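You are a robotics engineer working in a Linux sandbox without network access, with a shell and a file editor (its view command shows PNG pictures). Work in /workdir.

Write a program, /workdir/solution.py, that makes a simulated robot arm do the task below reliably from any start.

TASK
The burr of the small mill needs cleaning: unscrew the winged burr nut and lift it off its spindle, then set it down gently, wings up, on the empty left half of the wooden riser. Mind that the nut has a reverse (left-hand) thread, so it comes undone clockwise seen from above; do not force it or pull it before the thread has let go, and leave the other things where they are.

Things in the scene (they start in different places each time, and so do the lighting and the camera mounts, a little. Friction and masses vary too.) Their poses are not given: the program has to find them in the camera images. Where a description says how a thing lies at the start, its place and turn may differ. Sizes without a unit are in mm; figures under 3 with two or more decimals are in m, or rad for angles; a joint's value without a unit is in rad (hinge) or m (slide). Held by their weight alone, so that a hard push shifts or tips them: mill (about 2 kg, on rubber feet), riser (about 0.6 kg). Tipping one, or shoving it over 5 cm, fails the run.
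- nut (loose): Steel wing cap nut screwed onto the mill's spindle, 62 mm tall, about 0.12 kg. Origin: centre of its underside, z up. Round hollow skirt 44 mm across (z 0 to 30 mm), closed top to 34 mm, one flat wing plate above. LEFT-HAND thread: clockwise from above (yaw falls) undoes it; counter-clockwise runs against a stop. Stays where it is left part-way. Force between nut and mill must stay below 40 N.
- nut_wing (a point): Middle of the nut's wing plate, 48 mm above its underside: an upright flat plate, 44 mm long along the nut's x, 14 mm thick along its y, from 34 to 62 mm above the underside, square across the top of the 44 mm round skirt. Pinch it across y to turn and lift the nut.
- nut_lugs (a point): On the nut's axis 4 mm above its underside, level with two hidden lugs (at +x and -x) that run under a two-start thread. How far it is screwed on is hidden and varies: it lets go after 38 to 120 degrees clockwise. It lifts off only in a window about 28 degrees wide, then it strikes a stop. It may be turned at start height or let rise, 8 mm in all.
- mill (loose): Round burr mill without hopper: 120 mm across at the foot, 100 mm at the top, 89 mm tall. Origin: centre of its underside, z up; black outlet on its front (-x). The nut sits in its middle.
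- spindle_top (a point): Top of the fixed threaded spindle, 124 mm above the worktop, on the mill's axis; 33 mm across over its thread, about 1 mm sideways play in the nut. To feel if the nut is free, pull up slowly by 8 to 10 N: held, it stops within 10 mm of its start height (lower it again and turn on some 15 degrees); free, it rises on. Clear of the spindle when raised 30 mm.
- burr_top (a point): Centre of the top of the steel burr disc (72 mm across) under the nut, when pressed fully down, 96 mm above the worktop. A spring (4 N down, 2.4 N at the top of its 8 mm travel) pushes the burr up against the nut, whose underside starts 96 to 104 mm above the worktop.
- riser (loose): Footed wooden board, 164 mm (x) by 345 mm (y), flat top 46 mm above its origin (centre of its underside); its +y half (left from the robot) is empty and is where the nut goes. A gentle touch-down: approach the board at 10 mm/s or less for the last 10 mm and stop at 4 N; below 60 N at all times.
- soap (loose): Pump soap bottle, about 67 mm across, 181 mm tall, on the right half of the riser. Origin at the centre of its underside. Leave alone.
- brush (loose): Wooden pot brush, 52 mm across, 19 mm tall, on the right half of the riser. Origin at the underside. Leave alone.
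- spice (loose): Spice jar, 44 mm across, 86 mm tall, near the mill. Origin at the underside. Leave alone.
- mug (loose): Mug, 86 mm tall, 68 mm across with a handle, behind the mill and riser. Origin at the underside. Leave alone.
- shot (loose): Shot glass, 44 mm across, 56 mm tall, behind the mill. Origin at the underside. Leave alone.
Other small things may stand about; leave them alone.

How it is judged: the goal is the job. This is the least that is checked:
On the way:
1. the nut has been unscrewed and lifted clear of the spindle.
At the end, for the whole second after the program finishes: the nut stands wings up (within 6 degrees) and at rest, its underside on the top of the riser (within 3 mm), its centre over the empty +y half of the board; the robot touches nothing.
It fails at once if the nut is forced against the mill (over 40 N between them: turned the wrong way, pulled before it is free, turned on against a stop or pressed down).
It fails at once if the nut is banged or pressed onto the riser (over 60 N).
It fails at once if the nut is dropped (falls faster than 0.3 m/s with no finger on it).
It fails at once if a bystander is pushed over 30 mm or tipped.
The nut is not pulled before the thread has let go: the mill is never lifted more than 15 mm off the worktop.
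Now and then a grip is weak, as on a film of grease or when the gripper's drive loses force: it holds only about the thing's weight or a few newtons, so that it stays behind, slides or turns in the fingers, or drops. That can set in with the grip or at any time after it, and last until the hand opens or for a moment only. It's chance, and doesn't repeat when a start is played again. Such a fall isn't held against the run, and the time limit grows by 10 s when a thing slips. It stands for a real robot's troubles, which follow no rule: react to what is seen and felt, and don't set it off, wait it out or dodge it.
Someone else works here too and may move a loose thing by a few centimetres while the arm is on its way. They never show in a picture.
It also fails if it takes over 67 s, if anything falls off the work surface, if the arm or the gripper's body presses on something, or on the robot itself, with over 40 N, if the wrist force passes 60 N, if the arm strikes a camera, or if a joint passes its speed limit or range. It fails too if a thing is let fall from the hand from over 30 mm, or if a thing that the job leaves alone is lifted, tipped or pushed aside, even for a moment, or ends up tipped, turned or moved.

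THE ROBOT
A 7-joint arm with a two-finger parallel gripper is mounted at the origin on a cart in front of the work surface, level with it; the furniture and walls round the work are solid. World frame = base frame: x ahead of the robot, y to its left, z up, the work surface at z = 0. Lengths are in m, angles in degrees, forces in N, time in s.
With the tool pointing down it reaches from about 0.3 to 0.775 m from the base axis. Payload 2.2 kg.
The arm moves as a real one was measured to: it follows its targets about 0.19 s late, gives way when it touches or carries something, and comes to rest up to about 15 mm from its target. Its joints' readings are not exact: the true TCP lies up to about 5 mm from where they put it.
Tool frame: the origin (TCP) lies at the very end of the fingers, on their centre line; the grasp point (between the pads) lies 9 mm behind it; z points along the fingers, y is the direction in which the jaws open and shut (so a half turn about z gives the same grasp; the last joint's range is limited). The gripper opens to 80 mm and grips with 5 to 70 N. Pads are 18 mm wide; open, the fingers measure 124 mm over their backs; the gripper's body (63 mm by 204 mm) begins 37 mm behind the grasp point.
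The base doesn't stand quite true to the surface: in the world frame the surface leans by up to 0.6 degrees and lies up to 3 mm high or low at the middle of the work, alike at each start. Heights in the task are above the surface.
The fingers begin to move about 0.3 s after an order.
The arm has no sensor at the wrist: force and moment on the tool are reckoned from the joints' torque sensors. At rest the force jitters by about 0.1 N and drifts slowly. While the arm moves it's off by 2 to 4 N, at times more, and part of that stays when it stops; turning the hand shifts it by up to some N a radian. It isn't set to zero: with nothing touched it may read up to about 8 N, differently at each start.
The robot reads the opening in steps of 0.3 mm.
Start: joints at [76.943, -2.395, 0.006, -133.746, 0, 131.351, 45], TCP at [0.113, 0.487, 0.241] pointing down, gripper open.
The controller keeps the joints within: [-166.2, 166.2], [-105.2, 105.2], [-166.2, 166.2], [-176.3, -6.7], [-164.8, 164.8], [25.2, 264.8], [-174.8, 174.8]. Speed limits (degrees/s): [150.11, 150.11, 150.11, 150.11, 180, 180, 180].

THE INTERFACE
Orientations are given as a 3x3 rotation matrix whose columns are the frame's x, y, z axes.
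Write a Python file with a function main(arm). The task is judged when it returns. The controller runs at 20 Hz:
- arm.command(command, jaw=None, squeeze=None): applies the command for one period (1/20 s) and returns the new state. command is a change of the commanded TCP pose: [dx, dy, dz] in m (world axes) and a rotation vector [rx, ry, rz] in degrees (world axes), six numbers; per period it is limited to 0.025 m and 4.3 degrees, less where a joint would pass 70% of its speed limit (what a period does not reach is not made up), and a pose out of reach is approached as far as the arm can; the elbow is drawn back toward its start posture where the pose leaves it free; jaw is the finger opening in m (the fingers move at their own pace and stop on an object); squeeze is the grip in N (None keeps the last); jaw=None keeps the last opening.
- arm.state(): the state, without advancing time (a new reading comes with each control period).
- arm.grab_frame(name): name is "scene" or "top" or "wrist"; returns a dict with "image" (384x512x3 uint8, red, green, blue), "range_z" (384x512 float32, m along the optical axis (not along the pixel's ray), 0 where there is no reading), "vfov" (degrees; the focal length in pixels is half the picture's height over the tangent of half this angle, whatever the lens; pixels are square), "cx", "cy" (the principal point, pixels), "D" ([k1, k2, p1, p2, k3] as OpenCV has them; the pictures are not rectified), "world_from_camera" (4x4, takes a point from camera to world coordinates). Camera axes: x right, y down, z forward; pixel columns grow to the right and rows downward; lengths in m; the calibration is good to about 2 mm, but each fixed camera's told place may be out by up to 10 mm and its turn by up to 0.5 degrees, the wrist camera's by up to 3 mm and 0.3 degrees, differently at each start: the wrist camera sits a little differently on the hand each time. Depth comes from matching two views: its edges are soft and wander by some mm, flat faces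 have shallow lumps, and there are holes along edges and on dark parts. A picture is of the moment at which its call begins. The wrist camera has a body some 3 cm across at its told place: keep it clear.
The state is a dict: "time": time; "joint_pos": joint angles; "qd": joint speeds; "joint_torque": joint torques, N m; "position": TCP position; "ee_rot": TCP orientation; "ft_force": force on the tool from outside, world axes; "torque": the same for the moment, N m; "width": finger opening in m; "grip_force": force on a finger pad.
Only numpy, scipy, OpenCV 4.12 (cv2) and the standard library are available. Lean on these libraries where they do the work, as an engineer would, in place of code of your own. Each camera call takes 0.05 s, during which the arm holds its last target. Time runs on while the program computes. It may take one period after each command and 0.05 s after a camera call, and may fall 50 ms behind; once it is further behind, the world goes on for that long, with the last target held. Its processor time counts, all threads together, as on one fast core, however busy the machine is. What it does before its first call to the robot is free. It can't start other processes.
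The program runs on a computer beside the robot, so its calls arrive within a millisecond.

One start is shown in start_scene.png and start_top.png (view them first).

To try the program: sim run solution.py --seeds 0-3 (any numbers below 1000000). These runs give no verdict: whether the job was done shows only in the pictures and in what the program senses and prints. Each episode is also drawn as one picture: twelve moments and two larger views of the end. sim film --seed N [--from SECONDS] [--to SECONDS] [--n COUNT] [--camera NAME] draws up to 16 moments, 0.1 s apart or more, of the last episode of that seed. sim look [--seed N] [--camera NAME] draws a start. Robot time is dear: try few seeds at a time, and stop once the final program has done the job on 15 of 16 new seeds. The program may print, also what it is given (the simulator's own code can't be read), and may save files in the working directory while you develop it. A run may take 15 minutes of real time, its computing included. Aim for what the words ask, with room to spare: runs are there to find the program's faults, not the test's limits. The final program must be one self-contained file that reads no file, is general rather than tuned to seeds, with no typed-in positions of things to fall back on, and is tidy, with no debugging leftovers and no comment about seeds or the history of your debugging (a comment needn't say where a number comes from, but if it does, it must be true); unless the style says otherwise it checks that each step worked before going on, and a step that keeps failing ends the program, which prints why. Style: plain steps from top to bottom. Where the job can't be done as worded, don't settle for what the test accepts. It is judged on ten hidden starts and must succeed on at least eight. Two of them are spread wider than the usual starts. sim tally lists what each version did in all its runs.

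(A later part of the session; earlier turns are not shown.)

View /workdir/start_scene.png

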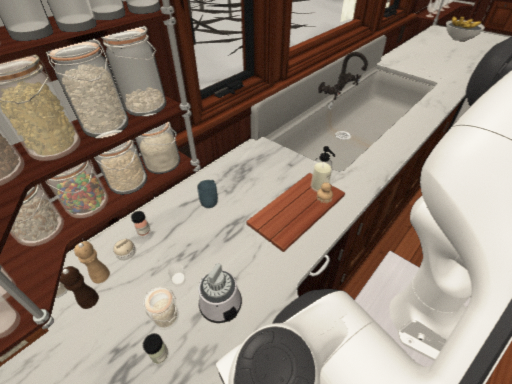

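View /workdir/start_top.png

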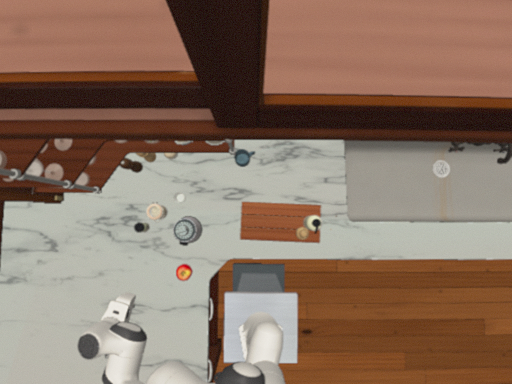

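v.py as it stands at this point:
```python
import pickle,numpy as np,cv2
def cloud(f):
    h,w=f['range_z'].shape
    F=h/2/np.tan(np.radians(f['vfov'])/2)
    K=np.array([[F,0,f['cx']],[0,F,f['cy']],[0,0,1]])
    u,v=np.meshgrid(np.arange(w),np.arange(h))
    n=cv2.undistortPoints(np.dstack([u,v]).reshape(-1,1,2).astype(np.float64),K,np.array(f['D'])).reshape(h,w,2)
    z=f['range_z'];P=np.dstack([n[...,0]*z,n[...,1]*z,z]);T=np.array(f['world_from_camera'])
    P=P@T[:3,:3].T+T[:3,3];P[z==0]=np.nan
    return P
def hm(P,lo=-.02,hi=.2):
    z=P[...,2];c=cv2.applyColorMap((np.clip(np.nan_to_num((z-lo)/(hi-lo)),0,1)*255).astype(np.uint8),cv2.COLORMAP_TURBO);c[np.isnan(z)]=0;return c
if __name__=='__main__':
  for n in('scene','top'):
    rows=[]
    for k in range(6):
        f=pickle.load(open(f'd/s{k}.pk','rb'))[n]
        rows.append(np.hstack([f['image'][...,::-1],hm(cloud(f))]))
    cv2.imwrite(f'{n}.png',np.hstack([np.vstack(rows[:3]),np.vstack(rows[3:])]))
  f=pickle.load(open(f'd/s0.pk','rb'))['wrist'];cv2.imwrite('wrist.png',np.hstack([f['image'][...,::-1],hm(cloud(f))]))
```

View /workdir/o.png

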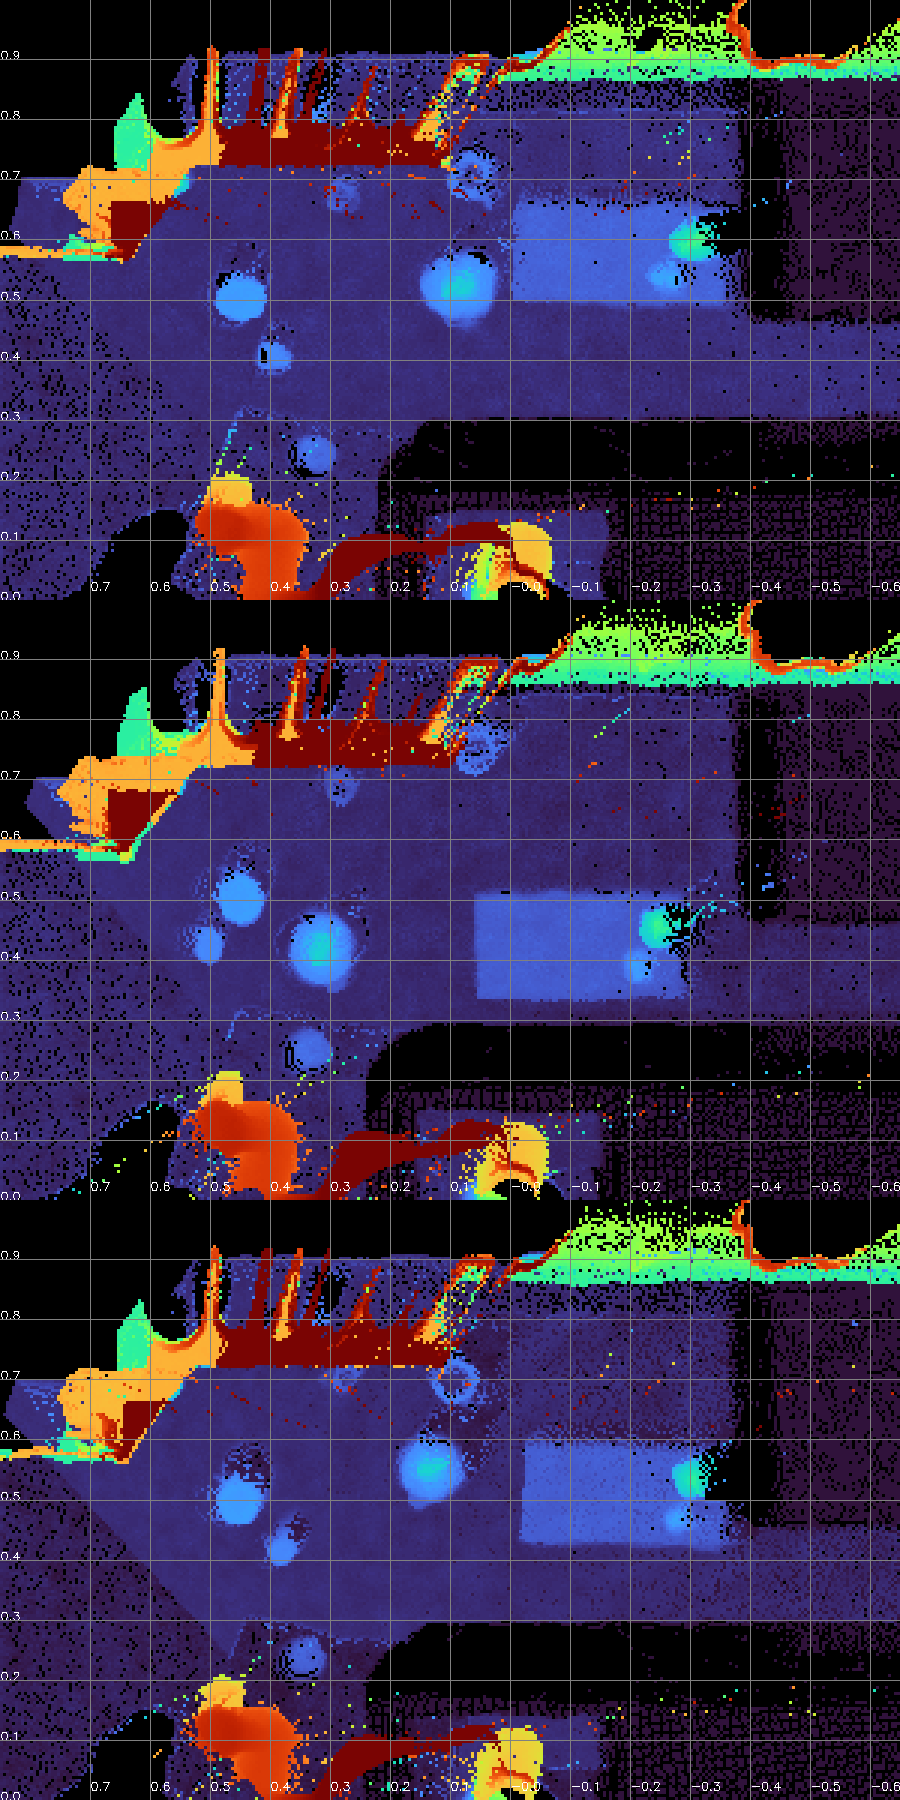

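```bash
cd /workdir; cat > c.py <<'E'
from v import *
CELL=.004
def plan(P):
    P=P.reshape(-1,3);P=P[~np.isnan(P[:,0])]
    P=P[(P[:,0]>.25)&(P[:,0]<.75)&(np.abs(P[:,1])<.6)&(P[:,2]<.3)]
    t=P[np.abs(P[:,2])<.025];A=np.c_[t[:,:2],np.ones(len(t))];k=np.ones(len(t),bool)
    for _ in range(3):
        c=np.linalg.lstsq(A[k],t[k,2],rcond=None)[0];k=np.abs(A@c-t[:,2])<.007
    P[:,2]-=P[:,:2]@c[:2]+c[2]
    return P
def coarse(f):
    from scipy.spatial import cKDTree
    P=plan(cloud(f))
    hi=P[(P[:,2]>.125)&(P[:,2]<.18)];tr=cKDTree(P[:,:2]);best=[]
    for p in hi:
        q=P[tr.query_ball_point(p[:2],.075)];r=np.hypot(*(q[:,:2]-p[:2]).T)
        m=np.interp(r,[0,.012,.025,.045,.065],[.15,.145,.105,.085,0])
        best.append((np.mean(np.abs(q[:,2]-m)),*p))
    best=np.array(sorted(best));return best
if __name__=='__main__':
  np.set_printoptions(precision=3,suppress=True)
  for k in range(6):
    b=coarse(pickle.load(open(f'd/s{k}.pk','rb'))['top']);o=b[np.hypot(*(b[:,1:3]-b[0,1:3]).T)>.1];print(len(b),b[0],o[:1])
E
python3 c.py
cat > e1.py <<'E'
import pickle,numpy as np,os,cv2
from scipy.spatial.transform import Rotation as Rot
E
sed -n '2,9p' v.py >> e1.py; sed -n '2,19p' c.py | grep -v __main__ >> e1.py
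cat >> e1.py <<'E'
def down(y):
    return Rot.from_euler('z',y,degrees=True).as_matrix()@np.diag([1,-1,-1])
def main(arm):
    log=[];fr=[]
    m=coarse(arm.grab_frame('top'))[0,1:3]
    s=arm.state();cp=np.array(s['position']);cy=np.degrees(np.arctan2(s['ee_rot'][1][0],s['ee_rot'][0][0]))
    def go(p,y,T,w,jaw=None):
        nonlocal cp,cy
        p0,y0=cp.copy(),cy;n=int(T*20)
        for i in range(1,n+w+1):
            u=min(i/n,1);u=u*u*(3-2*u)
            q=p0+(p-p0)*u;yy=y0+(y-y0)*u
            s=arm.command([*(q-cp),0,0,yy-cy],jaw=jaw);cp,cy=q,yy;log.append((cp.copy(),cy,s))
    def snap(): fr.append((arm.grab_frame('wrist'),arm.state()))
    b=np.degrees(np.arctan2(m[1],m[0]))
    go(np.r_[m,.24],b+60,2,20);snap()
    go(np.r_[m,.21],b+60,.6,20,.04);snap()
    go(np.r_[m,.21],b+190,2.4,20);snap()
    go(np.r_[m,.19],b+190,.6,20,.014);snap()
    go(np.r_[m,.19],b+130,1.5,20);snap()
    go(np.r_[m,.21],b+130,2,20);snap()
    go(np.r_[m,.19],b+130,2,20);snap()
    go(np.r_[m,.19],b+115,.5,20);snap()
    pickle.dump((log,fr),open(f'd/e1_{int(m[0]*1000)}.pk','wb'))
E
sim run e1.py --seeds 0-1; ls d pics
```

```text
335 [0.007 0.522 0.077 0.152] [[ 0.041  0.611 -0.302  0.175]]
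323 [0.008 0.518 0.252 0.162] [[ 0.045  0.683 -0.266  0.18 ]]
298 [0.008 0.425 0.322 0.154] [[ 0.036  0.468 -0.269  0.167]]
323 [0.007 0.497 0.169 0.161] [[ 0.039  0.632 -0.276  0.173]]
306 [0.006 0.505 0.155 0.152] [[ 0.035  0.605 -0.247  0.18 ]]
365 [0.007 0.552 0.133 0.159] [[ 0.041  0.551 -0.3    0.179]]
seed 0: stopped at 0.05 s: the program stopped with an error, or used up its computing time (0.05 s)
  peaks (forces smoothed over 0.04 s; joint_speed as a share of its limit): {'wrist_N': 0.03, 'joint_speed': 0.0}
  printed:
    Traceback (most recent call last):
      File "/workdir/e1.py", line 33, in main
        m=coarse(arm.grab_frame('top'))[0,1:3]
          ~~~~~~^^^^^^^^^^^^^^^^^^^^^^^
      File "/workdir/e1.py", line 22, in coarse
        P=plan(cloud(f))
      File "/workdir/e1.py", line 13, in plan
        P=P.reshape(-1,3);P=P[~np.isnan(P[:,0])]
          ^^^^^^^^^
    AttributeError: 'NoneType' object has no attribute 'reshape'
seed 1: stopped at 0.05 s: the program stopped with an error, or used up its computing time (0.05 s)
  peaks (forces smoothed over 0.04 s; joint_speed as a share of its limit): {'wrist_N': 0.03, 'joint_speed': 0.0}
  printed:
    Traceback (most recent call last):
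      File "/workdir/e1.py", line 33, in main
        m=coarse(arm.grab_frame('top'))[0,1:3]
          ~~~~~~^^^^^^^^^^^^^^^^^^^^^^^
      File "/workdir/e1.py", line 22, in coarse
        P=plan(cloud(f))
      File "/workdir/e1.py", line 13, in plan
        P=P.reshape(-1,3);P=P[~np.isnan(P[:,0])]
          ^^^^^^^^^
    AttributeError: 'NoneType' object has no attribute 'reshape'
2 run
d:
s0.pk
s1.pk
s2.pk
s3.pk
s4.pk
s5.pk

pics:
```

```bash
cd /workdir; sed -i 's/^    P=P@T\[:3,:3\].T+T\[:3,3\];P\[z==0\]=np.nan/&\n    return P/' e1.py; sim run e1.py --seeds 0-1; ls d pics
```

```text
seed 0: ran (21.35 s)
  peaks (forces smoothed over 0.04 s; joint_speed as a share of its limit): {'wrist_N': 0.77, 'joint_speed': 0.45}
seed 1: ran (21.35 s)
  peaks (forces smoothed over 0.04 s; joint_speed as a share of its limit): {'wrist_N': 1.09, 'joint_speed': 0.45}
seed 0 drawn, picture: /workdir/pics/film_10_0.png
seed 1 drawn, picture: /workdir/pics/film_10_1.png
2 run
d:
e1_425.pk
e1_497.pk
s0.pk
s1.pk
s2.pk
s3.pk
s4.pk
s5.pk

pics:
film_10_0.png
film_10_1.png
```

```bash
cd /workdir; cat > a1.py <<'E'
from v import *
from scipy.spatial.transform import Rotation as Rot
np.set_printoptions(precision=1,suppress=True,linewidth=200)
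rows=[]
for n in('425','497'):
    log,fr=pickle.load(open(f'd/e1_{n}.pk','rb'))
    for cp,cy,s in log[::6] if n=='425' else log[::12]:
        R=np.array(s['ee_rot'])
        print(f"{s['time']:.2f}",cp*1000,'err',(s['position']-cp)*1000,f"{cy:.1f} {(np.degrees(np.arctan2(R[1,0],R[0,0]))-cy+180)%360-180:.1f}",np.degrees(R[:2,2]),'F',s['ft_force'],np.round(s['torque'],2).tolist(),round(s['width']*1000,1))
    for f,s in fr:
        R=np.array(s['ee_rot']);T=f['world_from_camera'];print(R.T@(T[:3,3]-s['position'])*1000,Rot.from_matrix(R.T@T[:3,:3]).as_rotvec(degrees=True))
    for i in(0,1,2,3): rows.append(np.hstack([fr[i][0]['image'][...,::-1],hm(cloud(fr[i][0]),.08,.22)]))
cv2.imwrite('w.png',np.hstack([np.vstack(rows[:4]),np.vstack(rows[4:])]))
E
python3 a1.py
```

View /workdir/w.png

```text
0.10 [113.7 487.1 242.1] err [-0.6  0.3  0. ] 77.0 -0.0 [0.  0.1] F [ 1.8  1.1 -1.9] [0.15, -0.41, -0.1] 80.5
0.40 [138.5 473.7 242. ] err [-19.8  12.4   0.2] 78.5 -1.6 [0.  0.1] F [-0.6  0.3 -1.4] [0.01, -0.03, -0.01] 80.5
0.70 [190.7 445.4 241.6] err [-32.4  25.9  -0.9] 81.9 -3.0 [-0.2 -0.1] F [-1.5  2.8 -3.4] [0.37, 0.05, -0.09] 80.5
1.00 [257.6 409.1 241.1] err [-37.2  29.   -0.5] 86.1 -3.9 [-0.4 -0.1] F [-0.1  3.2 -3.4] [0.47, -0.14, -0.14] 80.5
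1.30 [326.6 371.6 240.7] err [-38.4  24.3   0.2] 90.5 -4.0 [-0.5  0. ] F [-2.3  2.2 -1.1] [0.36, 0.3, -0.07] 80.5
1.60 [385.1 339.9 240.3] err [-35.8  14.    4.3] 94.2 -3.4 [-0.2  0.6] F [-1.1  3.9 -3.2] [0.58, 0.02, -0.18] 80.5
1.90 [420.4 320.7 240. ] err [-20.6   4.8   4.9] 96.5 -2.1 [0.7 0.4] F [-0.9  1.9 -3.3] [0.28, 0.05, -0.09] 80.5
2.20 [425.4 318.  240. ] err [-0.3 -4.6  2.6] 96.8 -0.8 [ 1.2 -0.1] F [-2.2  3.5 -4.3] [0.56, 0.22, -0.15] 80.5
2.50 [425.4 318.  240. ] err [ 0.4 -2.6  1.9] 96.8 -0.4 [ 1.2 -0.1] F [-2.4  2.  -4.8] [0.28, 0.19, -0.08] 80.5
2.80 [425.4 318.  240. ] err [ 0.3 -2.4  1.9] 96.8 -0.4 [ 1.2 -0.1] F [-1.9  1.8 -4.4] [0.26, 0.15, -0.09] 80.5
3.15 [425.4 318.  239.4] err [ 0.4 -2.4  2.5] 96.8 -0.4 [ 1.1 -0. ] F [-1.5  1.7 -4.6] [0.24, 0.05, -0.06] 80.5
3.45 [425.4 318.  221.3] err [-0.1 -2.8 17.1] 96.8 -0.4 [ 0.8 -0.3] F [-2.6  1.9 -1.9] [0.3, 0.32, -0.07] 78.5
3.75 [425.4 318.  210. ] err [ 0.6 -2.4 10.8] 96.8 -0.4 [ 0.2 -1. ] F [-2.2  2.5 -3.8] [0.41, 0.2, -0.12] 49.9
4.05 [425.4 318.  210. ] err [ 1.2 -2.2  3.3] 96.8 -0.4 [ 0.1 -1.2] F [-2.4  1.9 -1.4] [0.32, 0.33, -0.08] 40.1
4.35 [425.4 318.  210. ] err [ 1.3 -2.1  3.3] 96.8 -0.4 [ 0.  -1.1] F [-2.3  1.8 -1.8] [0.31, 0.29, -0.08] 40.1
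4.65 [425.4 318.  210. ] err [ 1.2 -2.   3.2] 96.8 -0.4 [-0.  -1.1] F [-2.3  1.7 -1.7] [0.27, 0.29, -0.06] 40.1
5.00 [425.4 318.  210. ] err [ 1.  -1.8  3.1] 100.7 -3.7 [-0.1 -1. ] F [-2.8  1.5 -2.3] [0.26, 0.36, -0.08] 40.1
5.30 [425.4 318.  210. ] err [ 0.8 -1.5  3. ] 114.1 -9.5 [-0.1 -0.9] F [-2.1  1.1 -1.8] [0.18, 0.26, -0.07] 40.1
5.60 [425.4 318.  210. ] err [ 0.8 -1.4  3. ] 134.1 -13.7 [-0.2 -0.9] F [-4.5  1.  -1.4] [0.18, 0.66, -0.12] 40.1
5.90 [425.4 318.  210. ] err [ 0.6 -1.3  2.9] 157.7 -16.0 [-0.3 -0.8] F [-5.4 -2.4 -1.3] [-0.33, 0.81, -0.08] 40.1
6.20 [425.4 318.  210. ] err [ 0.5 -1.1  2.8] 181.8 -16.2 [-0.3 -0.7] F [-5.  -4.1 -1.7] [-0.62, 0.72, -0.08] 40.1
6.50 [425.4 318.  210. ] err [ 0.4 -1.   2.8] 203.3 -14.5 [-0.4 -0.6] F [-7.5 -7.  -0.6] [-1.17, 1.16, -0.29] 40.1
6.80 [425.4 318.  210. ] err [ 0.3 -0.9  2.8] 219.3 -10.8 [-0.5 -0.5] F [-7.7 -7.7 -2.4] [-1.2, 1.25, -0.41] 40.1
7.10 [425.4 318.  210. ] err [ 0.3 -0.9  2.8] 226.6 -5.1 [-0.5 -0.5] F [-6.1 -9.  -1.6] [-1.47, 1.01, -0.42] 40.1
7.40 [425.4 318.  210. ] err [ 0.3 -0.9  2.8] 226.8 -1.1 [-0.5 -0.5] F [ -4. -10.  -2.] [-1.61, 0.63, -0.37] 40.1
7.70 [425.4 318.  210. ] err [ 0.3 -0.9  2.8] 226.8 -0.8 [-0.5 -0.5] F [-3.3 -9.8 -2.4] [-1.57, 0.5, -0.33] 40.1
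8.00 [425.4 318.  210. ] err [ 0.3 -0.9  2.8] 226.8 -0.8 [-0.5 -0.5] F [-3.2 -9.7 -2.3] [-1.56, 0.49, -0.32] 40.1
8.35 [425.4 318.  206.9] err [ 0.3 -0.9  5.9] 226.8 -0.7 [-0.5 -0.5] F [-3.1 -9.7 -2.2] [-1.57, 0.5, -0.32] 40.1
8.65 [425.4 318.  193.1] err [ 0.3 -0.8 14.6] 226.8 -0.7 [-0.5 -0.5] F [-4.1 -9.9 -1.2] [-1.6, 0.63, -0.37] 29.2
8.95 [425.4 318.  190. ] err [ 0.1 -0.9  4.6] 226.8 -0.7 [-0.7 -0.6] F [-5.3 -9.9 -1.1] [-1.65, 0.82, -0.43] 14.2
9.25 [425.4 318.  190. ] err [ 0.2 -0.8  3.2] 226.8 -0.7 [-0.7 -0.6] F [ -5.7 -10.7  -0.8] [-1.8, 0.9, -0.45] 13.9
9.55 [425.4 318.  190. ] err [ 0.2 -0.8  3.2] 226.8 -0.7 [-0.7 -0.6] F [ -5.7 -10.7  -0.8] [-1.81, 0.9, -0.45] 13.9
9.90 [425.4 318.  190. ] err [ 0.2 -0.8  3.2] 226.6 -0.5 [-0.7 -0.6] F [ -5.7 -10.9  -0.7] [-1.83, 0.88, -0.45] 13.9
10.20 [425.4 318.  190. ] err [ 0.6 -1.3  3.2] 218.5 6.2 [-0.7 -0.6] F [ -5.6 -10.5  -1.5] [-1.74, 0.88, -0.42] 13.9
10.50 [425.4 318.  190. ] err [ 1.9 -3.   3.2] 202.7 11.1 [-0.7 -0.6] F [-6.4 -7.1 -2. ] [-1.08, 1.04, -0.37] 13.9
10.80 [425.4 318.  190. ] err [ 2.  -3.   3.3] 185.1 12.2 [-0.5 -0.7] F [-7.4 -6.4 -1. ] [-1.02, 1.13, -0.33] 13.9
11.10 [425.4 318.  190. ] err [ 2.3 -2.9  3.4] 171.2 9.5 [-0.4 -0.8] F [-8.3 -5.7 -3.6] [-0.78, 1.28, -0.33] 13.9
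11.40 [425.4 318.  190. ] err [ 2.3 -2.8  3.4] 166.8 3.3 [-0.4 -0.8] F [-9.2 -3.6 -3.3] [-0.47, 1.41, -0.34] 13.9
11.70 [425.4 318.  190. ] err [ 2.4 -2.8  3.5] 166.8 1.1 [-0.4 -0.8] F [-8.4 -2.9 -3.3] [-0.36, 1.27, -0.3] 13.9
12.00 [425.4 318.  190. ] err [ 2.4 -2.7  3.5] 166.8 1.0 [-0.4 -0.8] F [-7.8 -3.  -3.5] [-0.36, 1.18, -0.26] 13.9
12.30 [425.4 318.  190. ] err [ 2.4 -2.8  3.5] 166.8 0.9 [-0.4 -0.8] F [-7.9 -2.9 -3.5] [-0.36, 1.17, -0.28] 13.9
12.65 [425.4 318.  190.9] err [ 2.4 -2.8  2.6] 166.8 0.9 [-0.4 -0.8] F [-7.8 -2.9 -3.4] [-0.35, 1.16, -0.28] 13.9
12.95 [425.4 318.  193.7] err [ 2.4 -2.8 -0.2] 166.8 0.9 [-0.4 -0.8] F [-7.7 -2.9 -3.4] [-0.35, 1.16, -0.26] 13.9
13.25 [425.4 318.  197.8] err [ 2.4 -2.8 -4.2] 166.8 0.9 [-0.4 -0.8] F [-7.8 -3.  -3.5] [-0.37, 1.16, -0.27] 13.9
13.55 [425.4 318.  202.2] err [ 3.  -2.3 -6. ] 166.8 0.9 [-0.1 -0.6] F [-8.9 -2.4 -4.1] [-0.26, 1.35, -0.33] 13.9
13.85 [425.4 318.  206.3] err [ 3.7 -1.4 -5.8] 166.8 0.9 [ 0.2 -0.3] F [-7.4 -3.8 -4. ] [-0.49, 1.12, -0.22] 13.9
14.15 [425.4 318.  209.1] err [ 4.1 -0.7 -5.3] 166.8 0.9 [ 0.5 -0.1] F [-8.2 -2.7 -4.2] [-0.33, 1.25, -0.28] 13.9
14.45 [425.4 318.  210. ] err [ 4.3 -0.1 -4.1] 166.8 0.9 [0.7 0.1] F [-8.2 -3.8 -3.9] [-0.52, 1.27, -0.26] 13.9
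14.75 [425.4 318.  210. ] err [ 4.4 -0.1 -3.8] 166.8 0.9 [0.7 0.1] F [-8.2 -4.  -4.1] [-0.52, 1.25, -0.26] 13.9
15.05 [425.4 318.  210. ] err [ 4.4 -0.1 -3.8] 166.8 0.9 [0.7 0.1] F [-8.2 -4.  -3.9] [-0.54, 1.28, -0.25] 13.9
15.35 [425.4 318.  210. ] err [ 4.4 -0.1 -3.9] 166.8 0.9 [0.7 0.1] F [-8.2 -4.1 -3.9] [-0.57, 1.28, -0.24] 13.9
15.70 [425.4 318.  209.1] err [ 4.4 -0.1 -3. ] 166.8 0.9 [0.7 0.1] F [-8.2 -4.1 -3.9] [-0.56, 1.26, -0.25] 13.9
16.00 [425.4 318.  206.3] err [ 4.4 -0.1 -0.1] 166.8 0.9 [0.7 0.1] F [-8.2 -4.  -4. ] [-0.56, 1.27, -0.26] 13.9
16.30 [425.4 318.  202.2] err [ 4.4 -0.   3.9] 166.8 0.9 [0.7 0.1] F [-8.2 -4.  -3.9] [-0.55, 1.28, -0.25] 13.9
16.60 [425.4 318.  197.8] err [ 4.1 -0.3  7. ] 166.8 0.9 [0.6 0. ] F [-7.3 -3.2 -3. ] [-0.44, 1.13, -0.23] 13.9
16.90 [425.4 318.  193.7] err [ 3.2 -0.9  6.8] 166.8 0.9 [ 0.2 -0.2] F [-6.2 -3.6 -2.1] [-0.55, 0.97, -0.19] 13.9
17.20 [425.4 318.  190.9] err [ 2.5 -1.5  6.3] 166.8 0.9 [-0.1 -0.5] F [-6.6 -3.6 -1.5] [-0.57, 1.04, -0.2] 13.9
17.50 [425.4 318.  190. ] err [ 2.1 -1.8  5.1] 166.8 0.9 [-0.3 -0.6] F [-6.9 -5.6 -2. ] [-0.89, 1.06, -0.15] 13.9
17.80 [425.4 318.  190. ] err [ 2.1 -1.8  4.8] 166.8 0.9 [-0.3 -0.6] F [-7.3 -5.4 -2.6] [-0.82, 1.11, -0.18] 13.9
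18.10 [425.4 318.  190. ] err [ 2.  -1.8  4.8] 166.8 0.9 [-0.3 -0.6] F [-7.2 -5.4 -2.6] [-0.82, 1.1, -0.16] 13.9
18.40 [425.4 318.  190. ] err [ 2.  -1.8  4.8] 166.8 0.9 [-0.3 -0.6] F [-7.2 -5.5 -2.7] [-0.86, 1.09, -0.15] 13.9
18.75 [425.4 318.  190. ] err [ 2.  -1.8  4.8] 159.3 6.8 [-0.3 -0.6] F [-8.1 -4.9 -3.1] [-0.73, 1.23, -0.2] 13.9
19.05 [425.4 318.  190. ] err [ 2.  -1.8  4.8] 151.8 4.4 [-0.3 -0.6] F [-4.2 -4.1 -2. ] [-0.63, 0.59, -0.04] 13.9
19.35 [425.4 318.  190. ] err [ 2.1 -1.8  4.8] 151.8 1.1 [-0.3 -0.6] F [-5.7 -1.9 -2.1] [-0.27, 0.85, -0.15] 13.9
19.65 [425.4 318.  190. ] err [ 2.1 -1.8  4.8] 151.8 0.9 [-0.3 -0.6] F [-5.2 -1.5 -1.9] [-0.2, 0.78, -0.14] 13.9
19.95 [425.4 318.  190. ] err [ 2.  -1.8  4.8] 151.8 0.9 [-0.3 -0.6] F [-5.3 -1.5 -1.8] [-0.21, 0.77, -0.14] 13.9
[ 70.7 -14.6 -91.5] [-15.1 -15.   89.1]
[ 70.7 -14.6 -91.4] [-15.1 -15.   89.1]
[ 70.7 -14.6 -91.4] [-15.1 -15.   89.1]
[ 70.7 -14.6 -91.5] [-15.1 -15.   89.1]
[ 70.7 -14.6 -91.5] [-15.1 -15.   89.1]
[ 70.7 -14.6 -91.5] [-15.1 -15.   89.1]
[ 70.7 -14.6 -91.4] [-15.1 -15.   89.1]
[ 70.7 -14.6 -91.4] [-15.1 -15.   89.1]
0.10 [113.8 486.9 242.1] err [-0.7  0.6  0. ] 76.9 -0.0 [0.  0.1] F [-0.4 -2.9 -0.5] [-0.12, 0.03, -0.08] 80.5
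0.70 [208.5 408.4 241.6] err [-38.6  44.4  -2.3] 77.4 -1.1 [-0.4 -0.5] F [-2.3 -1.7 -2.6] [-0.16, 0.18, 0.04] 80.5
1.30 [375.9 269.8 240.7] err [-45.3  43.7   0.9] 78.2 -1.6 [-0.7 -0.3] F [-0.9  0.3  1.6] [0.11, -0.1, 0.1] 80.5
1.90 [491.3 174.2 240. ] err [-28.2  13.    7. ] 78.7 -0.8 [0.7 0.1] F [ 0.3 -2.6 -0.1] [-0.16, -0.01, -0.07] 80.5
2.50 [497.5 169.1 240. ] err [-0.6 -1.9  1.7] 78.8 -0.2 [ 0.9 -0.5] F [-1.3 -1.2 -1.8] [-0.15, 0.12, 0.04] 80.5
3.15 [497.5 169.1 239.4] err [-0.4 -1.8  2.3] 78.8 -0.2 [ 0.9 -0.4] F [-1.5 -0.6 -2. ] [-0.17, 0.14, 0.08] 80.5
3.75 [497.5 169.1 210. ] err [ 0.2 -1.6 10.8] 78.8 -0.3 [-0.1 -1. ] F [ 0.8  0.1 -1.8] [-0.11, 0.02, -0.05] 49.9
4.35 [497.5 169.1 210. ] err [ 0.9 -1.6  3.1] 78.8 -0.4 [-0.3 -1. ] F [-0.9  0.4 -0.3] [-0.01, 0.02, 0.08] 40.1
5.00 [497.5 169.1 210. ] err [ 0.7 -1.2  2.9] 82.7 -3.7 [-0.4 -0.9] F [-1.1 -1.1 -0.2] [-0.07, 0.02, 0.02] 40.1
5.60 [497.5 169.1 210. ] err [ 0.6 -0.7  2.6] 116.1 -13.7 [-0.5 -0.7] F [-0.8  0.3  0.7] [0.07, -0.01, 0.07] 40.1
6.20 [497.5 169.1 210. ] err [ 0.4 -0.4  2.4] 163.8 -16.2 [-0.6 -0.5] F [-0.6  3.6  0.2] [0.05, -0.03, -0.15] 40.1
6.80 [497.5 169.1 210. ] err [ 0.3 -0.2  2.3] 201.3 -10.8 [-0.6 -0.3] F [1.2 5.6 0.6] [0.11, -0.04, -0.46] 40.1
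7.40 [497.5 169.1 210. ] err [0.3 0.  2.3] 208.8 -1.1 [-0.7 -0.2] F [-1.9  4.5  1.1] [0.06, 0.05, -0.4] 40.1
8.00 [497.5 169.1 210. ] err [0.2 0.2 2.3] 208.8 -0.7 [-0.7 -0.2] F [-2.2  4.6  1.2] [0.06, 0.07, -0.42] 40.1
8.65 [497.5 169.1 193.1] err [ 0.2  0.2 14.4] 208.8 -0.8 [-0.6 -0.2] F [-2.6  5.5  2. ] [0.08, 0.11, -0.5] 29.2
9.25 [497.5 169.1 190. ] err [ 0.  -0.   3.1] 208.8 -0.8 [-0.9 -0.3] F [-2.2  6.1  1.3] [0.09, 0.06, -0.54] 13.9
9.90 [497.5 169.1 190. ] err [0.  0.  3.1] 208.6 -0.6 [-0.8 -0.3] F [-2.4  6.2  1.3] [0.1, 0.07, -0.55] 13.9
10.50 [497.5 169.1 190. ] err [ 0.4 -0.9  3.1] 184.7 11.1 [-0.8 -0.3] F [1.1 7.9 1.7] [0.16, 0.04, -0.67] 13.9
11.10 [497.5 169.1 190. ] err [ 1.3 -2.5  3.3] 153.2 9.5 [-0.7 -0.4] F [ 1.3  6.1 -1.7] [0.02, -0.23, -0.5] 13.9
11.70 [497.5 169.1 190. ] err [ 1.4 -2.2  3.3] 148.8 1.0 [-0.7 -0.4] F [ 2.4  2.6 -0.7] [-0.01, -0.16, -0.32] 13.9
12.30 [497.5 169.1 190. ] err [ 1.4 -2.2  3.4] 148.8 0.9 [-0.7 -0.4] F [ 2.4  2.3 -0.8] [-0.02, -0.16, -0.27] 13.9
12.95 [497.5 169.1 193.7] err [ 1.4 -2.2 -0.3] 148.8 0.8 [-0.7 -0.4] F [ 2.3  2.4 -0.6] [-0.03, -0.14, -0.28] 13.9
13.55 [497.5 169.1 202.2] err [ 2.1 -2.  -6.1] 148.8 0.8 [-0.4 -0.3] F [ 3.1  3.1 -1. ] [-0.02, -0.17, -0.36] 13.9
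14.15 [497.5 169.1 209.1] err [ 3.7 -0.5 -5.5] 148.8 0.8 [ 0.4 -0. ] F [ 2.1  3.7 -2.8] [-0.14, -0.24, -0.35] 13.9
14.75 [497.5 169.1 210. ] err [ 4.2 -0.3 -4. ] 148.8 0.8 [0.6 0.1] F [ 1.4  4.1 -3.1] [-0.15, -0.22, -0.32] 13.9
15.35 [497.5 169.1 210. ] err [ 4.2 -0.2 -4. ] 148.8 0.8 [0.6 0.1] F [ 1.4  4.  -3.1] [-0.13, -0.22, -0.32] 13.9
16.00 [497.5 169.1 206.3] err [ 4.2 -0.2 -0.3] 148.8 0.8 [0.6 0.1] F [ 1.1  3.9 -3.1] [-0.15, -0.22, -0.29] 13.9
16.60 [497.5 169.1 197.8] err [ 3.8 -0.3  6.8] 148.8 0.8 [0.5 0.1] F [ 1.   4.4 -1.3] [-0.03, -0.13, -0.31] 13.9
17.20 [497.5 169.1 190.9] err [ 2.  -1.   6.1] 148.8 0.8 [-0.3 -0.2] F [0.7 4.7 1. ] [0.14, 0.0, -0.31] 13.9
17.80 [497.5 169.1 190. ] err [ 1.4 -1.2  4.6] 148.8 0.8 [-0.6 -0.3] F [1.3 4.4 1. ] [0.13, -0.03, -0.33] 13.9
18.40 [497.5 169.1 190. ] err [ 1.4 -1.2  4.7] 148.8 0.8 [-0.6 -0.3] F [1.3 4.3 1.1] [0.12, -0.02, -0.32] 13.9
19.05 [497.5 169.1 190. ] err [ 1.4 -1.2  4.7] 133.8 4.3 [-0.6 -0.3] F [2.7 0.6 0.1] [-0.03, -0.12, -0.22] 13.9
19.65 [497.5 169.1 190. ] err [ 1.4 -1.2  4.6] 133.8 0.8 [-0.6 -0.3] F [3.2 0.3 0.7] [0.02, -0.1, -0.25] 13.9
[ 70.7 -14.6 -91.5] [-15.1 -15.   89.1]
[ 70.7 -14.5 -91.5] [-15.1 -15.   89.1]
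[ 70.7 -14.6 -91.4] [-15.1 -15.   89.1]
[ 70.7 -14.6 -91.5] [-15.1 -15.   89.1]
[ 70.7 -14.6 -91.5] [-15.1 -15.   89.1]
[ 70.7 -14.5 -91.5] [-15.1 -15.   89.1]
[ 70.7 -14.6 -91.5] [-15.1 -15.   89.1]
[ 70.7 -14.6 -91.5] [-15.1 -15.   89.1]
```

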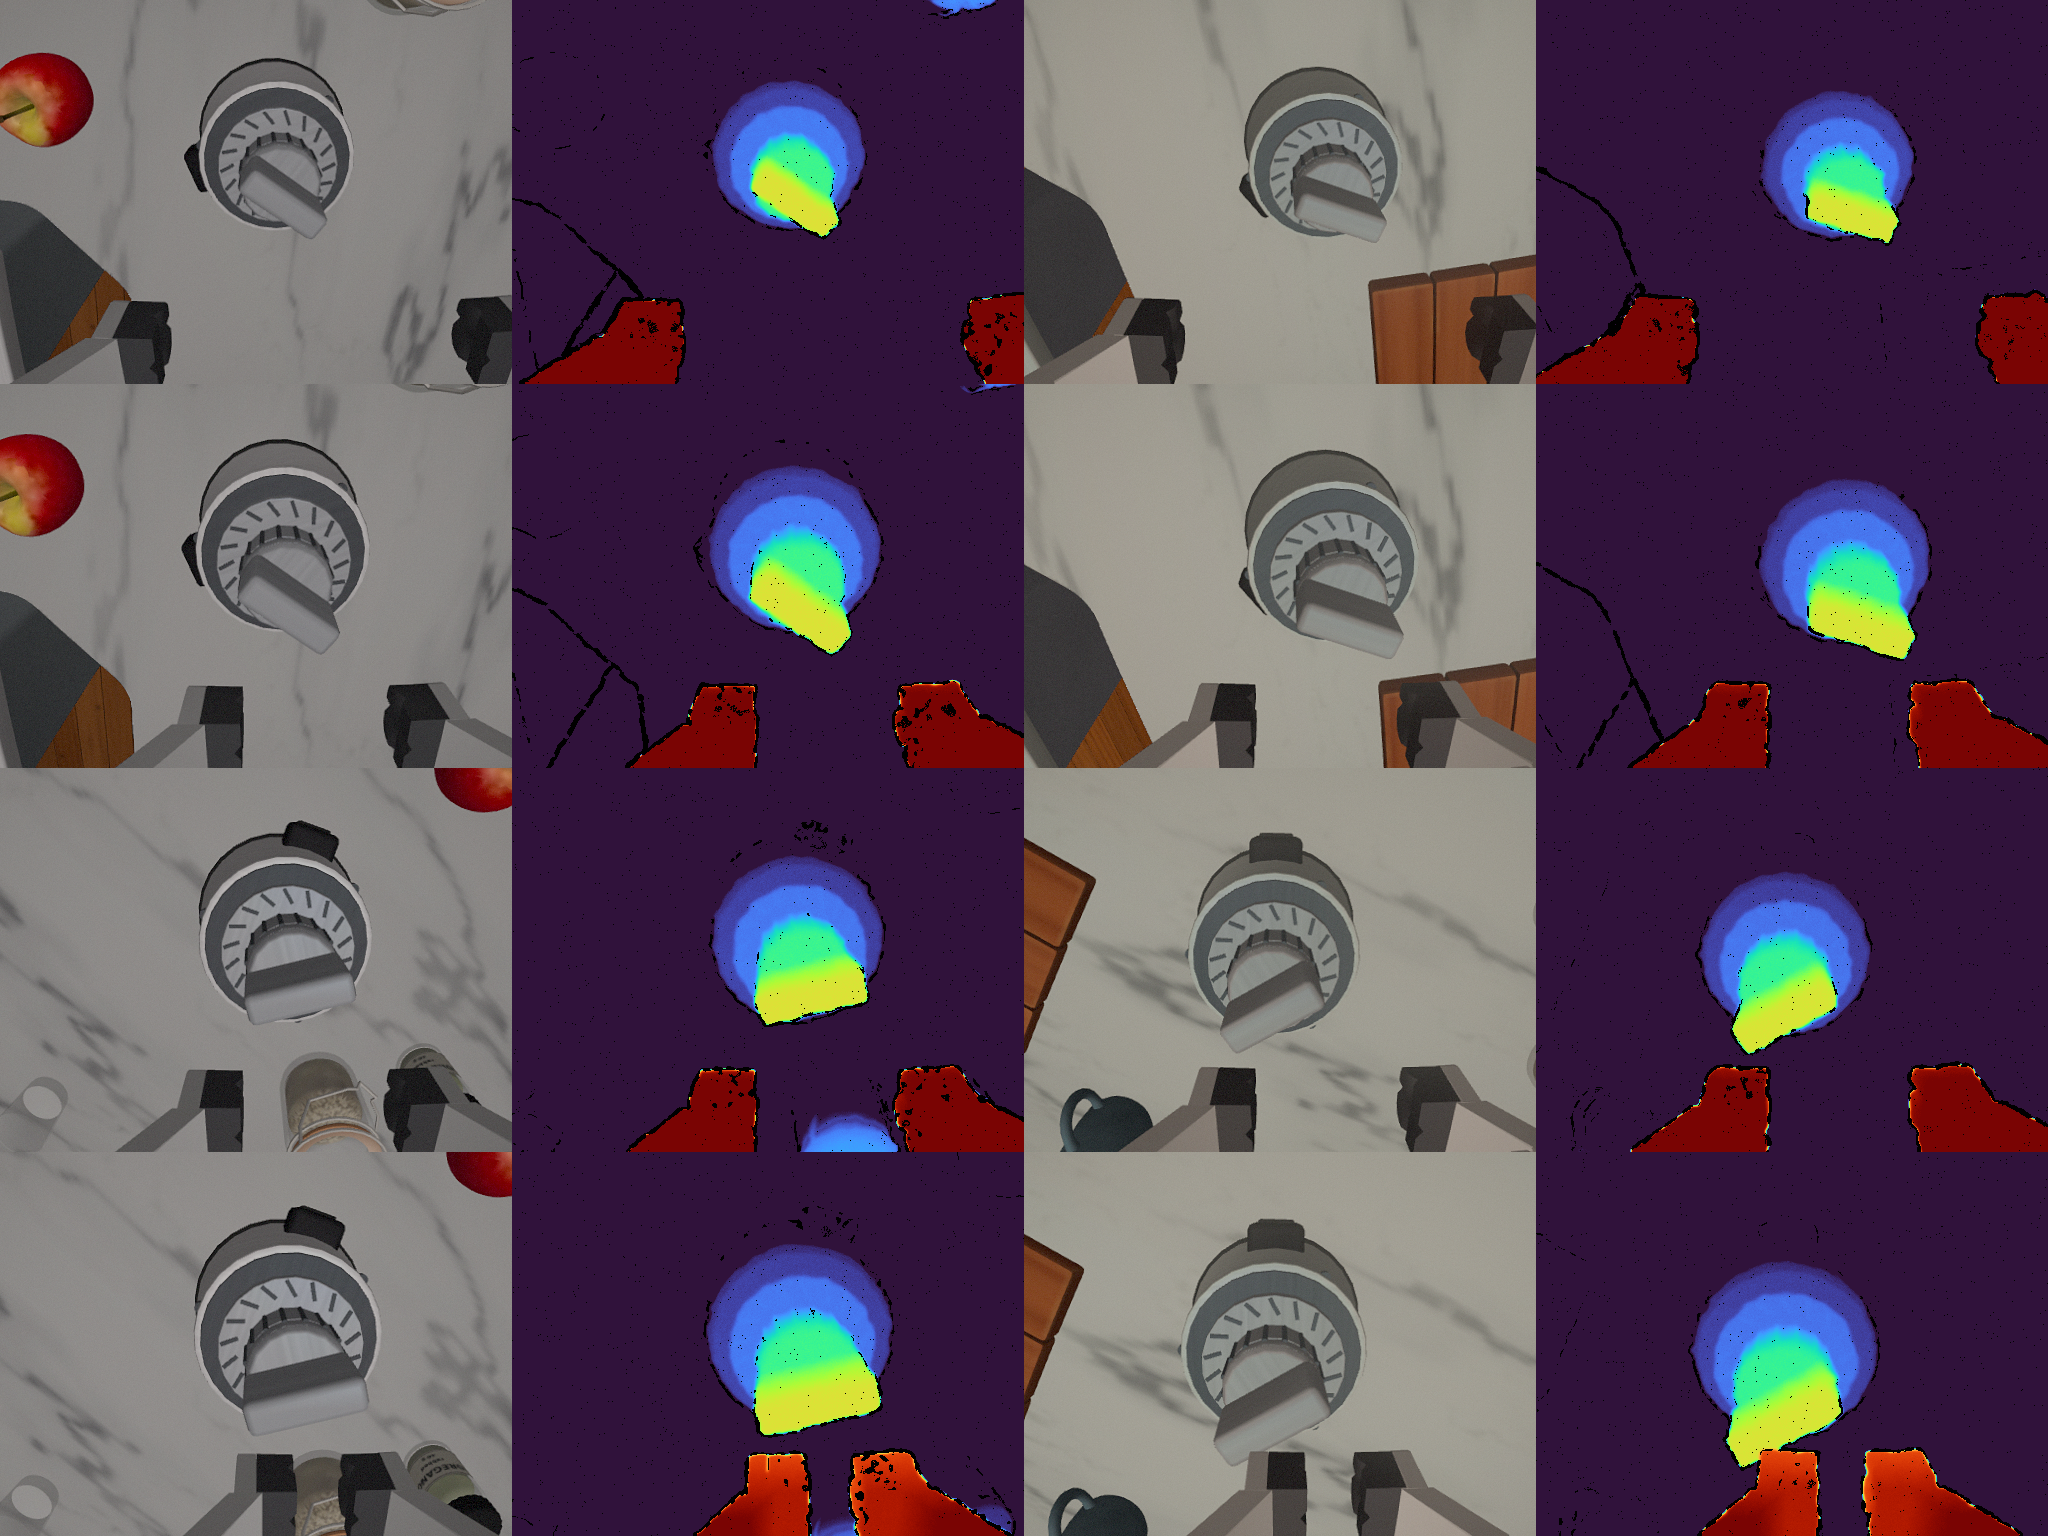

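```bash
cd /workdir; cat > a2.py <<'E'
from v import *
np.set_printoptions(precision=1,suppress=True,linewidth=200)
ims=[]
for n in('425','497'):
    log,fr=pickle.load(open(f'd/e1_{n}.pk','rb'))
    for f,s in fr:
        P=cloud(f).reshape(-1,3);P=P[~np.isnan(P[:,0])]
        R=np.array(s['ee_rot']);p=s['position'];Q=(P-p)@R
        t=P[np.abs(P[:,2])<.012];c=np.linalg.lstsq(np.c_[t[:,:2]-p[:2],np.ones(len(t))],t[:,2],rcond=None)[0]
        N=P[(np.hypot(*(P[:,:2]-p[:2]).T)<.045)&(Q[:,2]>.006)&(P[:,2]>.14)]
        top=np.median(N[N[:,2]>np.percentile(N[:,2],90)-.003,2]);W=N[np.abs(N[:,2]-top)<.002]
        (cx,cy),(a,b),an=cv2.minAreaRect((W[:,:2]*1000).astype(np.float32))
        if a<b:a,b,an=b,a,an+90
        D=P[(np.hypot(*(P[:,:2]-p[:2]).T)<.07)&(np.abs(P[:,2]-c[2]-.089)<.004)]
        e=cv2.minEnclosingCircle((D[:,:2]*1000).astype(np.float32))
        print(f'rect {cx:.1f} {cy:.1f} {a:.1f} {b:.1f} {an%180:.1f} top {top*1000:.1f} table',c[2:]*1000,np.degrees(c[:2]),np.array(e[0]),round(e[1],1))
        Fg=Q[(Q[:,2]<.005)&(Q[:,2]>-.03)&(np.abs(Q[:,0])<.03)]*1000
        im=np.zeros((200,600,3),np.uint8)
        for sg in(-1,1):
            G=Fg[Fg[:,1]*sg>0];G=G[(G[:,2]>-12)]
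            print('    ',s['width']*500,'x',np.percentile(G[:,0],[50,90]),'y',np.percentile(G[:,1]*sg,[2,10,50,98]),'z',np.percentile(G[:,2],[98,99.9]))
        if s['width']<.05 and len(ims)<3 or n=='497' and len(ims)<6:
            for q in Fg: 
                im[int(np.clip(150+q[2]*4,0,199)),int(np.clip(200+q[1]*4,0,399))]=255;im[int(np.clip(150+q[2]*4,0,199)),int(np.clip(500+q[0]*4,400,599))]=255
            cv2.line(im,(0,150),(600,150),(0,0,255));cv2.line(im,(200,0),(200,200),(0,0,255));cv2.line(im,(500,0),(500,200),(0,0,255));ims.append(im)
cv2.imwrite('f.png',np.vstack(ims))
E
python3 a2.py
```

View /workdir/f.png

```text
rect 424.0 315.4 41.9 12.9 149.9 top 162.5 table [0.4] [0.9 0.2] [425.9 315.3] 48.8
     40.267500000000005 x [6.5 7.4] y [39.  39.3 43.3 64.6] z [2.4 4.8]
     40.267500000000005 x [3.6 7.4] y [40.4 40.9 41.9 53. ] z [2.6 4.8]
rect 423.7 315.2 42.8 13.6 149.3 top 162.4 table [0.3] [0.9 0.2] [424.9 314. ] 49.7
     20.060000000000002 x [6.8 7.4] y [19.1 19.8 25.6 36.4] z [2.4 4.8]
     20.060000000000002 x [6.4 7.5] y [20.2 20.6 23.7 39.3] z [2.6 4.6]
rect 431.6 315.6 57.9 24.6 171.1 top 162.4 table [0.2] [1.2 0.3] [425.7 317.3] 48.9
     20.060000000000002 x [6.8 7.4] y [19.3 19.9 26.2 35.4] z [2.6 4. ]
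     20.060000000000002 x [6.4 7.6] y [20.2 20.6 23.3 39. ] z [2.4 4.8]
rect 424.8 326.9 58.7 35.3 141.0 top 162.4 table [0.2] [1.2 0.3] [433.6 322.8] 58.2
     6.9325 x [6.8 7.4] y [ 5.4  7.5 13.  25.6] z [2.3 4.4]
     6.9325 x [6.5 7.5] y [ 7.5  7.9 12.7 28.4] z [3.6 4.8]
rect 439.4 327.5 55.5 53.4 50.7 top 162.3 table [0.2] [1.1 0.1] [426.6 314.4] 50.4
     6.9325 x [6.8 7.5] y [ 4.8  6.9 13.3 21.5] z [2.8 5. ]
     6.9325 x [6.6 7.6] y [ 7.6  7.9 12.1 26.1] z [2.9 4.8]
rect 435.4 316.0 63.0 27.3 177.5 top 162.5 table [0.3] [1.1 0.1] [435.4 314.3] 58.1
     6.9325 x [6.8 7.4] y [ 5.1  7.  13.1 24.4] z [3.5 4.8]
     6.9325 x [6.5 7.6] y [ 7.6  7.9 11.9 29.1] z [3.3 4.9]
rect 436.3 309.9 57.0 56.3 107.7 top 162.4 table [0.2] [1.1 0.1] [428.5 314.8] 51.6
     6.9325 x [6.9 7.6] y [ 5.1  7.4 13.8 22.2] z [3.7 5. ]
     6.9325 x [6.6 7.5] y [ 7.6  7.9 12.7 30.6] z [2.6 4.8]
rect 431.5 309.5 61.9 29.4 163.9 top 162.4 table [0.2] [1.  0.1] [427.1 314.5] 50.7
     6.9325 x [6.8 7.6] y [ 4.4  7.5 13.1 27. ] z [3.1 4.8]
     6.9325 x [6.7 7.6] y [ 7.6  7.9 11.5 27.7] z [2.7 4.8]
rect 509.2 157.1 41.3 13.8 149.0 top 161.6 table [-0.1] [ 1.  -0.1] [510.6 156.9] 48.9
     40.267500000000005 x [6.9 7.8] y [42.2 42.5 46.  64.6] z [3.1 4.9]
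     40.267500000000005 x [4.5 7.8] y [37.4 37.8 39.  51. ] z [2.6 4.7]
rect 508.6 157.6 42.3 13.6 147.2 top 161.6 table [-0.1] [ 1.  -0.1] [510.6 157.1] 49.2
     20.060000000000002 x [7.2 7.8] y [22.3 22.7 29.1 39.4] z [3.  4.6]
     20.060000000000002 x [6.5 8. ] y [17.4 17.8 20.1 36.9] z [2.2 4.8]
rect 512.4 155.9 43.0 13.3 149.8 top 161.5 table [-0.3] [1.2 0.1] [515.3 155.8] 49.0
     20.060000000000002 x [7.2 7.9] y [22.3 22.6 29.1 48. ] z [3.5 4.8]
     20.060000000000002 x [6.5 7.9] y [17.3 17.8 20.3 36. ] z [3.2 4.9]
rect 520.1 165.4 42.1 41.8 51.4 top 161.5 table [-0.3] [1.2 0.1] [514.9 156. ] 49.4
     6.9325 x [7.2 7.9] y [ 8.7 10.2 16.7 29.3] z [2.9 4.8]
     6.9325 x [7.3 8. ] y [ 4.4  4.7  9.  28.2] z [2.8 4.6]
rect 520.5 158.2 49.3 46.1 30.4 top 161.6 table [-0.2] [ 1.1 -0. ] [512.3 154.7] 49.6
     6.9325 x [7.3 7.9] y [ 8.6 10.  16.3 26.4] z [2.8 4.8]
     6.9325 x [7.3 8.1] y [ 4.4  4.7  9.  33.1] z [2.1 4.7]
rect 509.0 155.9 39.6 26.5 125.3 top 161.6 table [-0.1] [ 1.1 -0.1] [512.2 155.6] 49.2
     6.9325 x [7.1 7.8] y [ 8.5  9.8 16.3 25.6] z [2.4 4.6]
     6.9325 x [7.3 8. ] y [ 4.4  4.7  8.8 25.5] z [2.8 4.8]
rect 517.8 154.2 48.1 45.9 114.7 top 161.6 table [-0.2] [ 1.1 -0. ] [512.3 155.3] 49.2
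     6.9325 x [7.3 7.9] y [ 8.6 10.  16.3 27.6] z [3.2 4.7]
     6.9325 x [7.3 8.1] y [ 4.3  4.6  9.  26.6] z [2.2 4.8]
rect 516.2 153.1 51.2 39.8 6.7 top 161.6 table [-0.2] [ 1.1 -0. ] [512.5 155.4] 49.7
     6.9325 x [7.2 7.9] y [ 8.9 10.8 17.4 27.8] z [3.  4.9]
     6.9325 x [7.2 8. ] y [ 4.4  4.7  9.  27.9] z [3.3 4.9]
```

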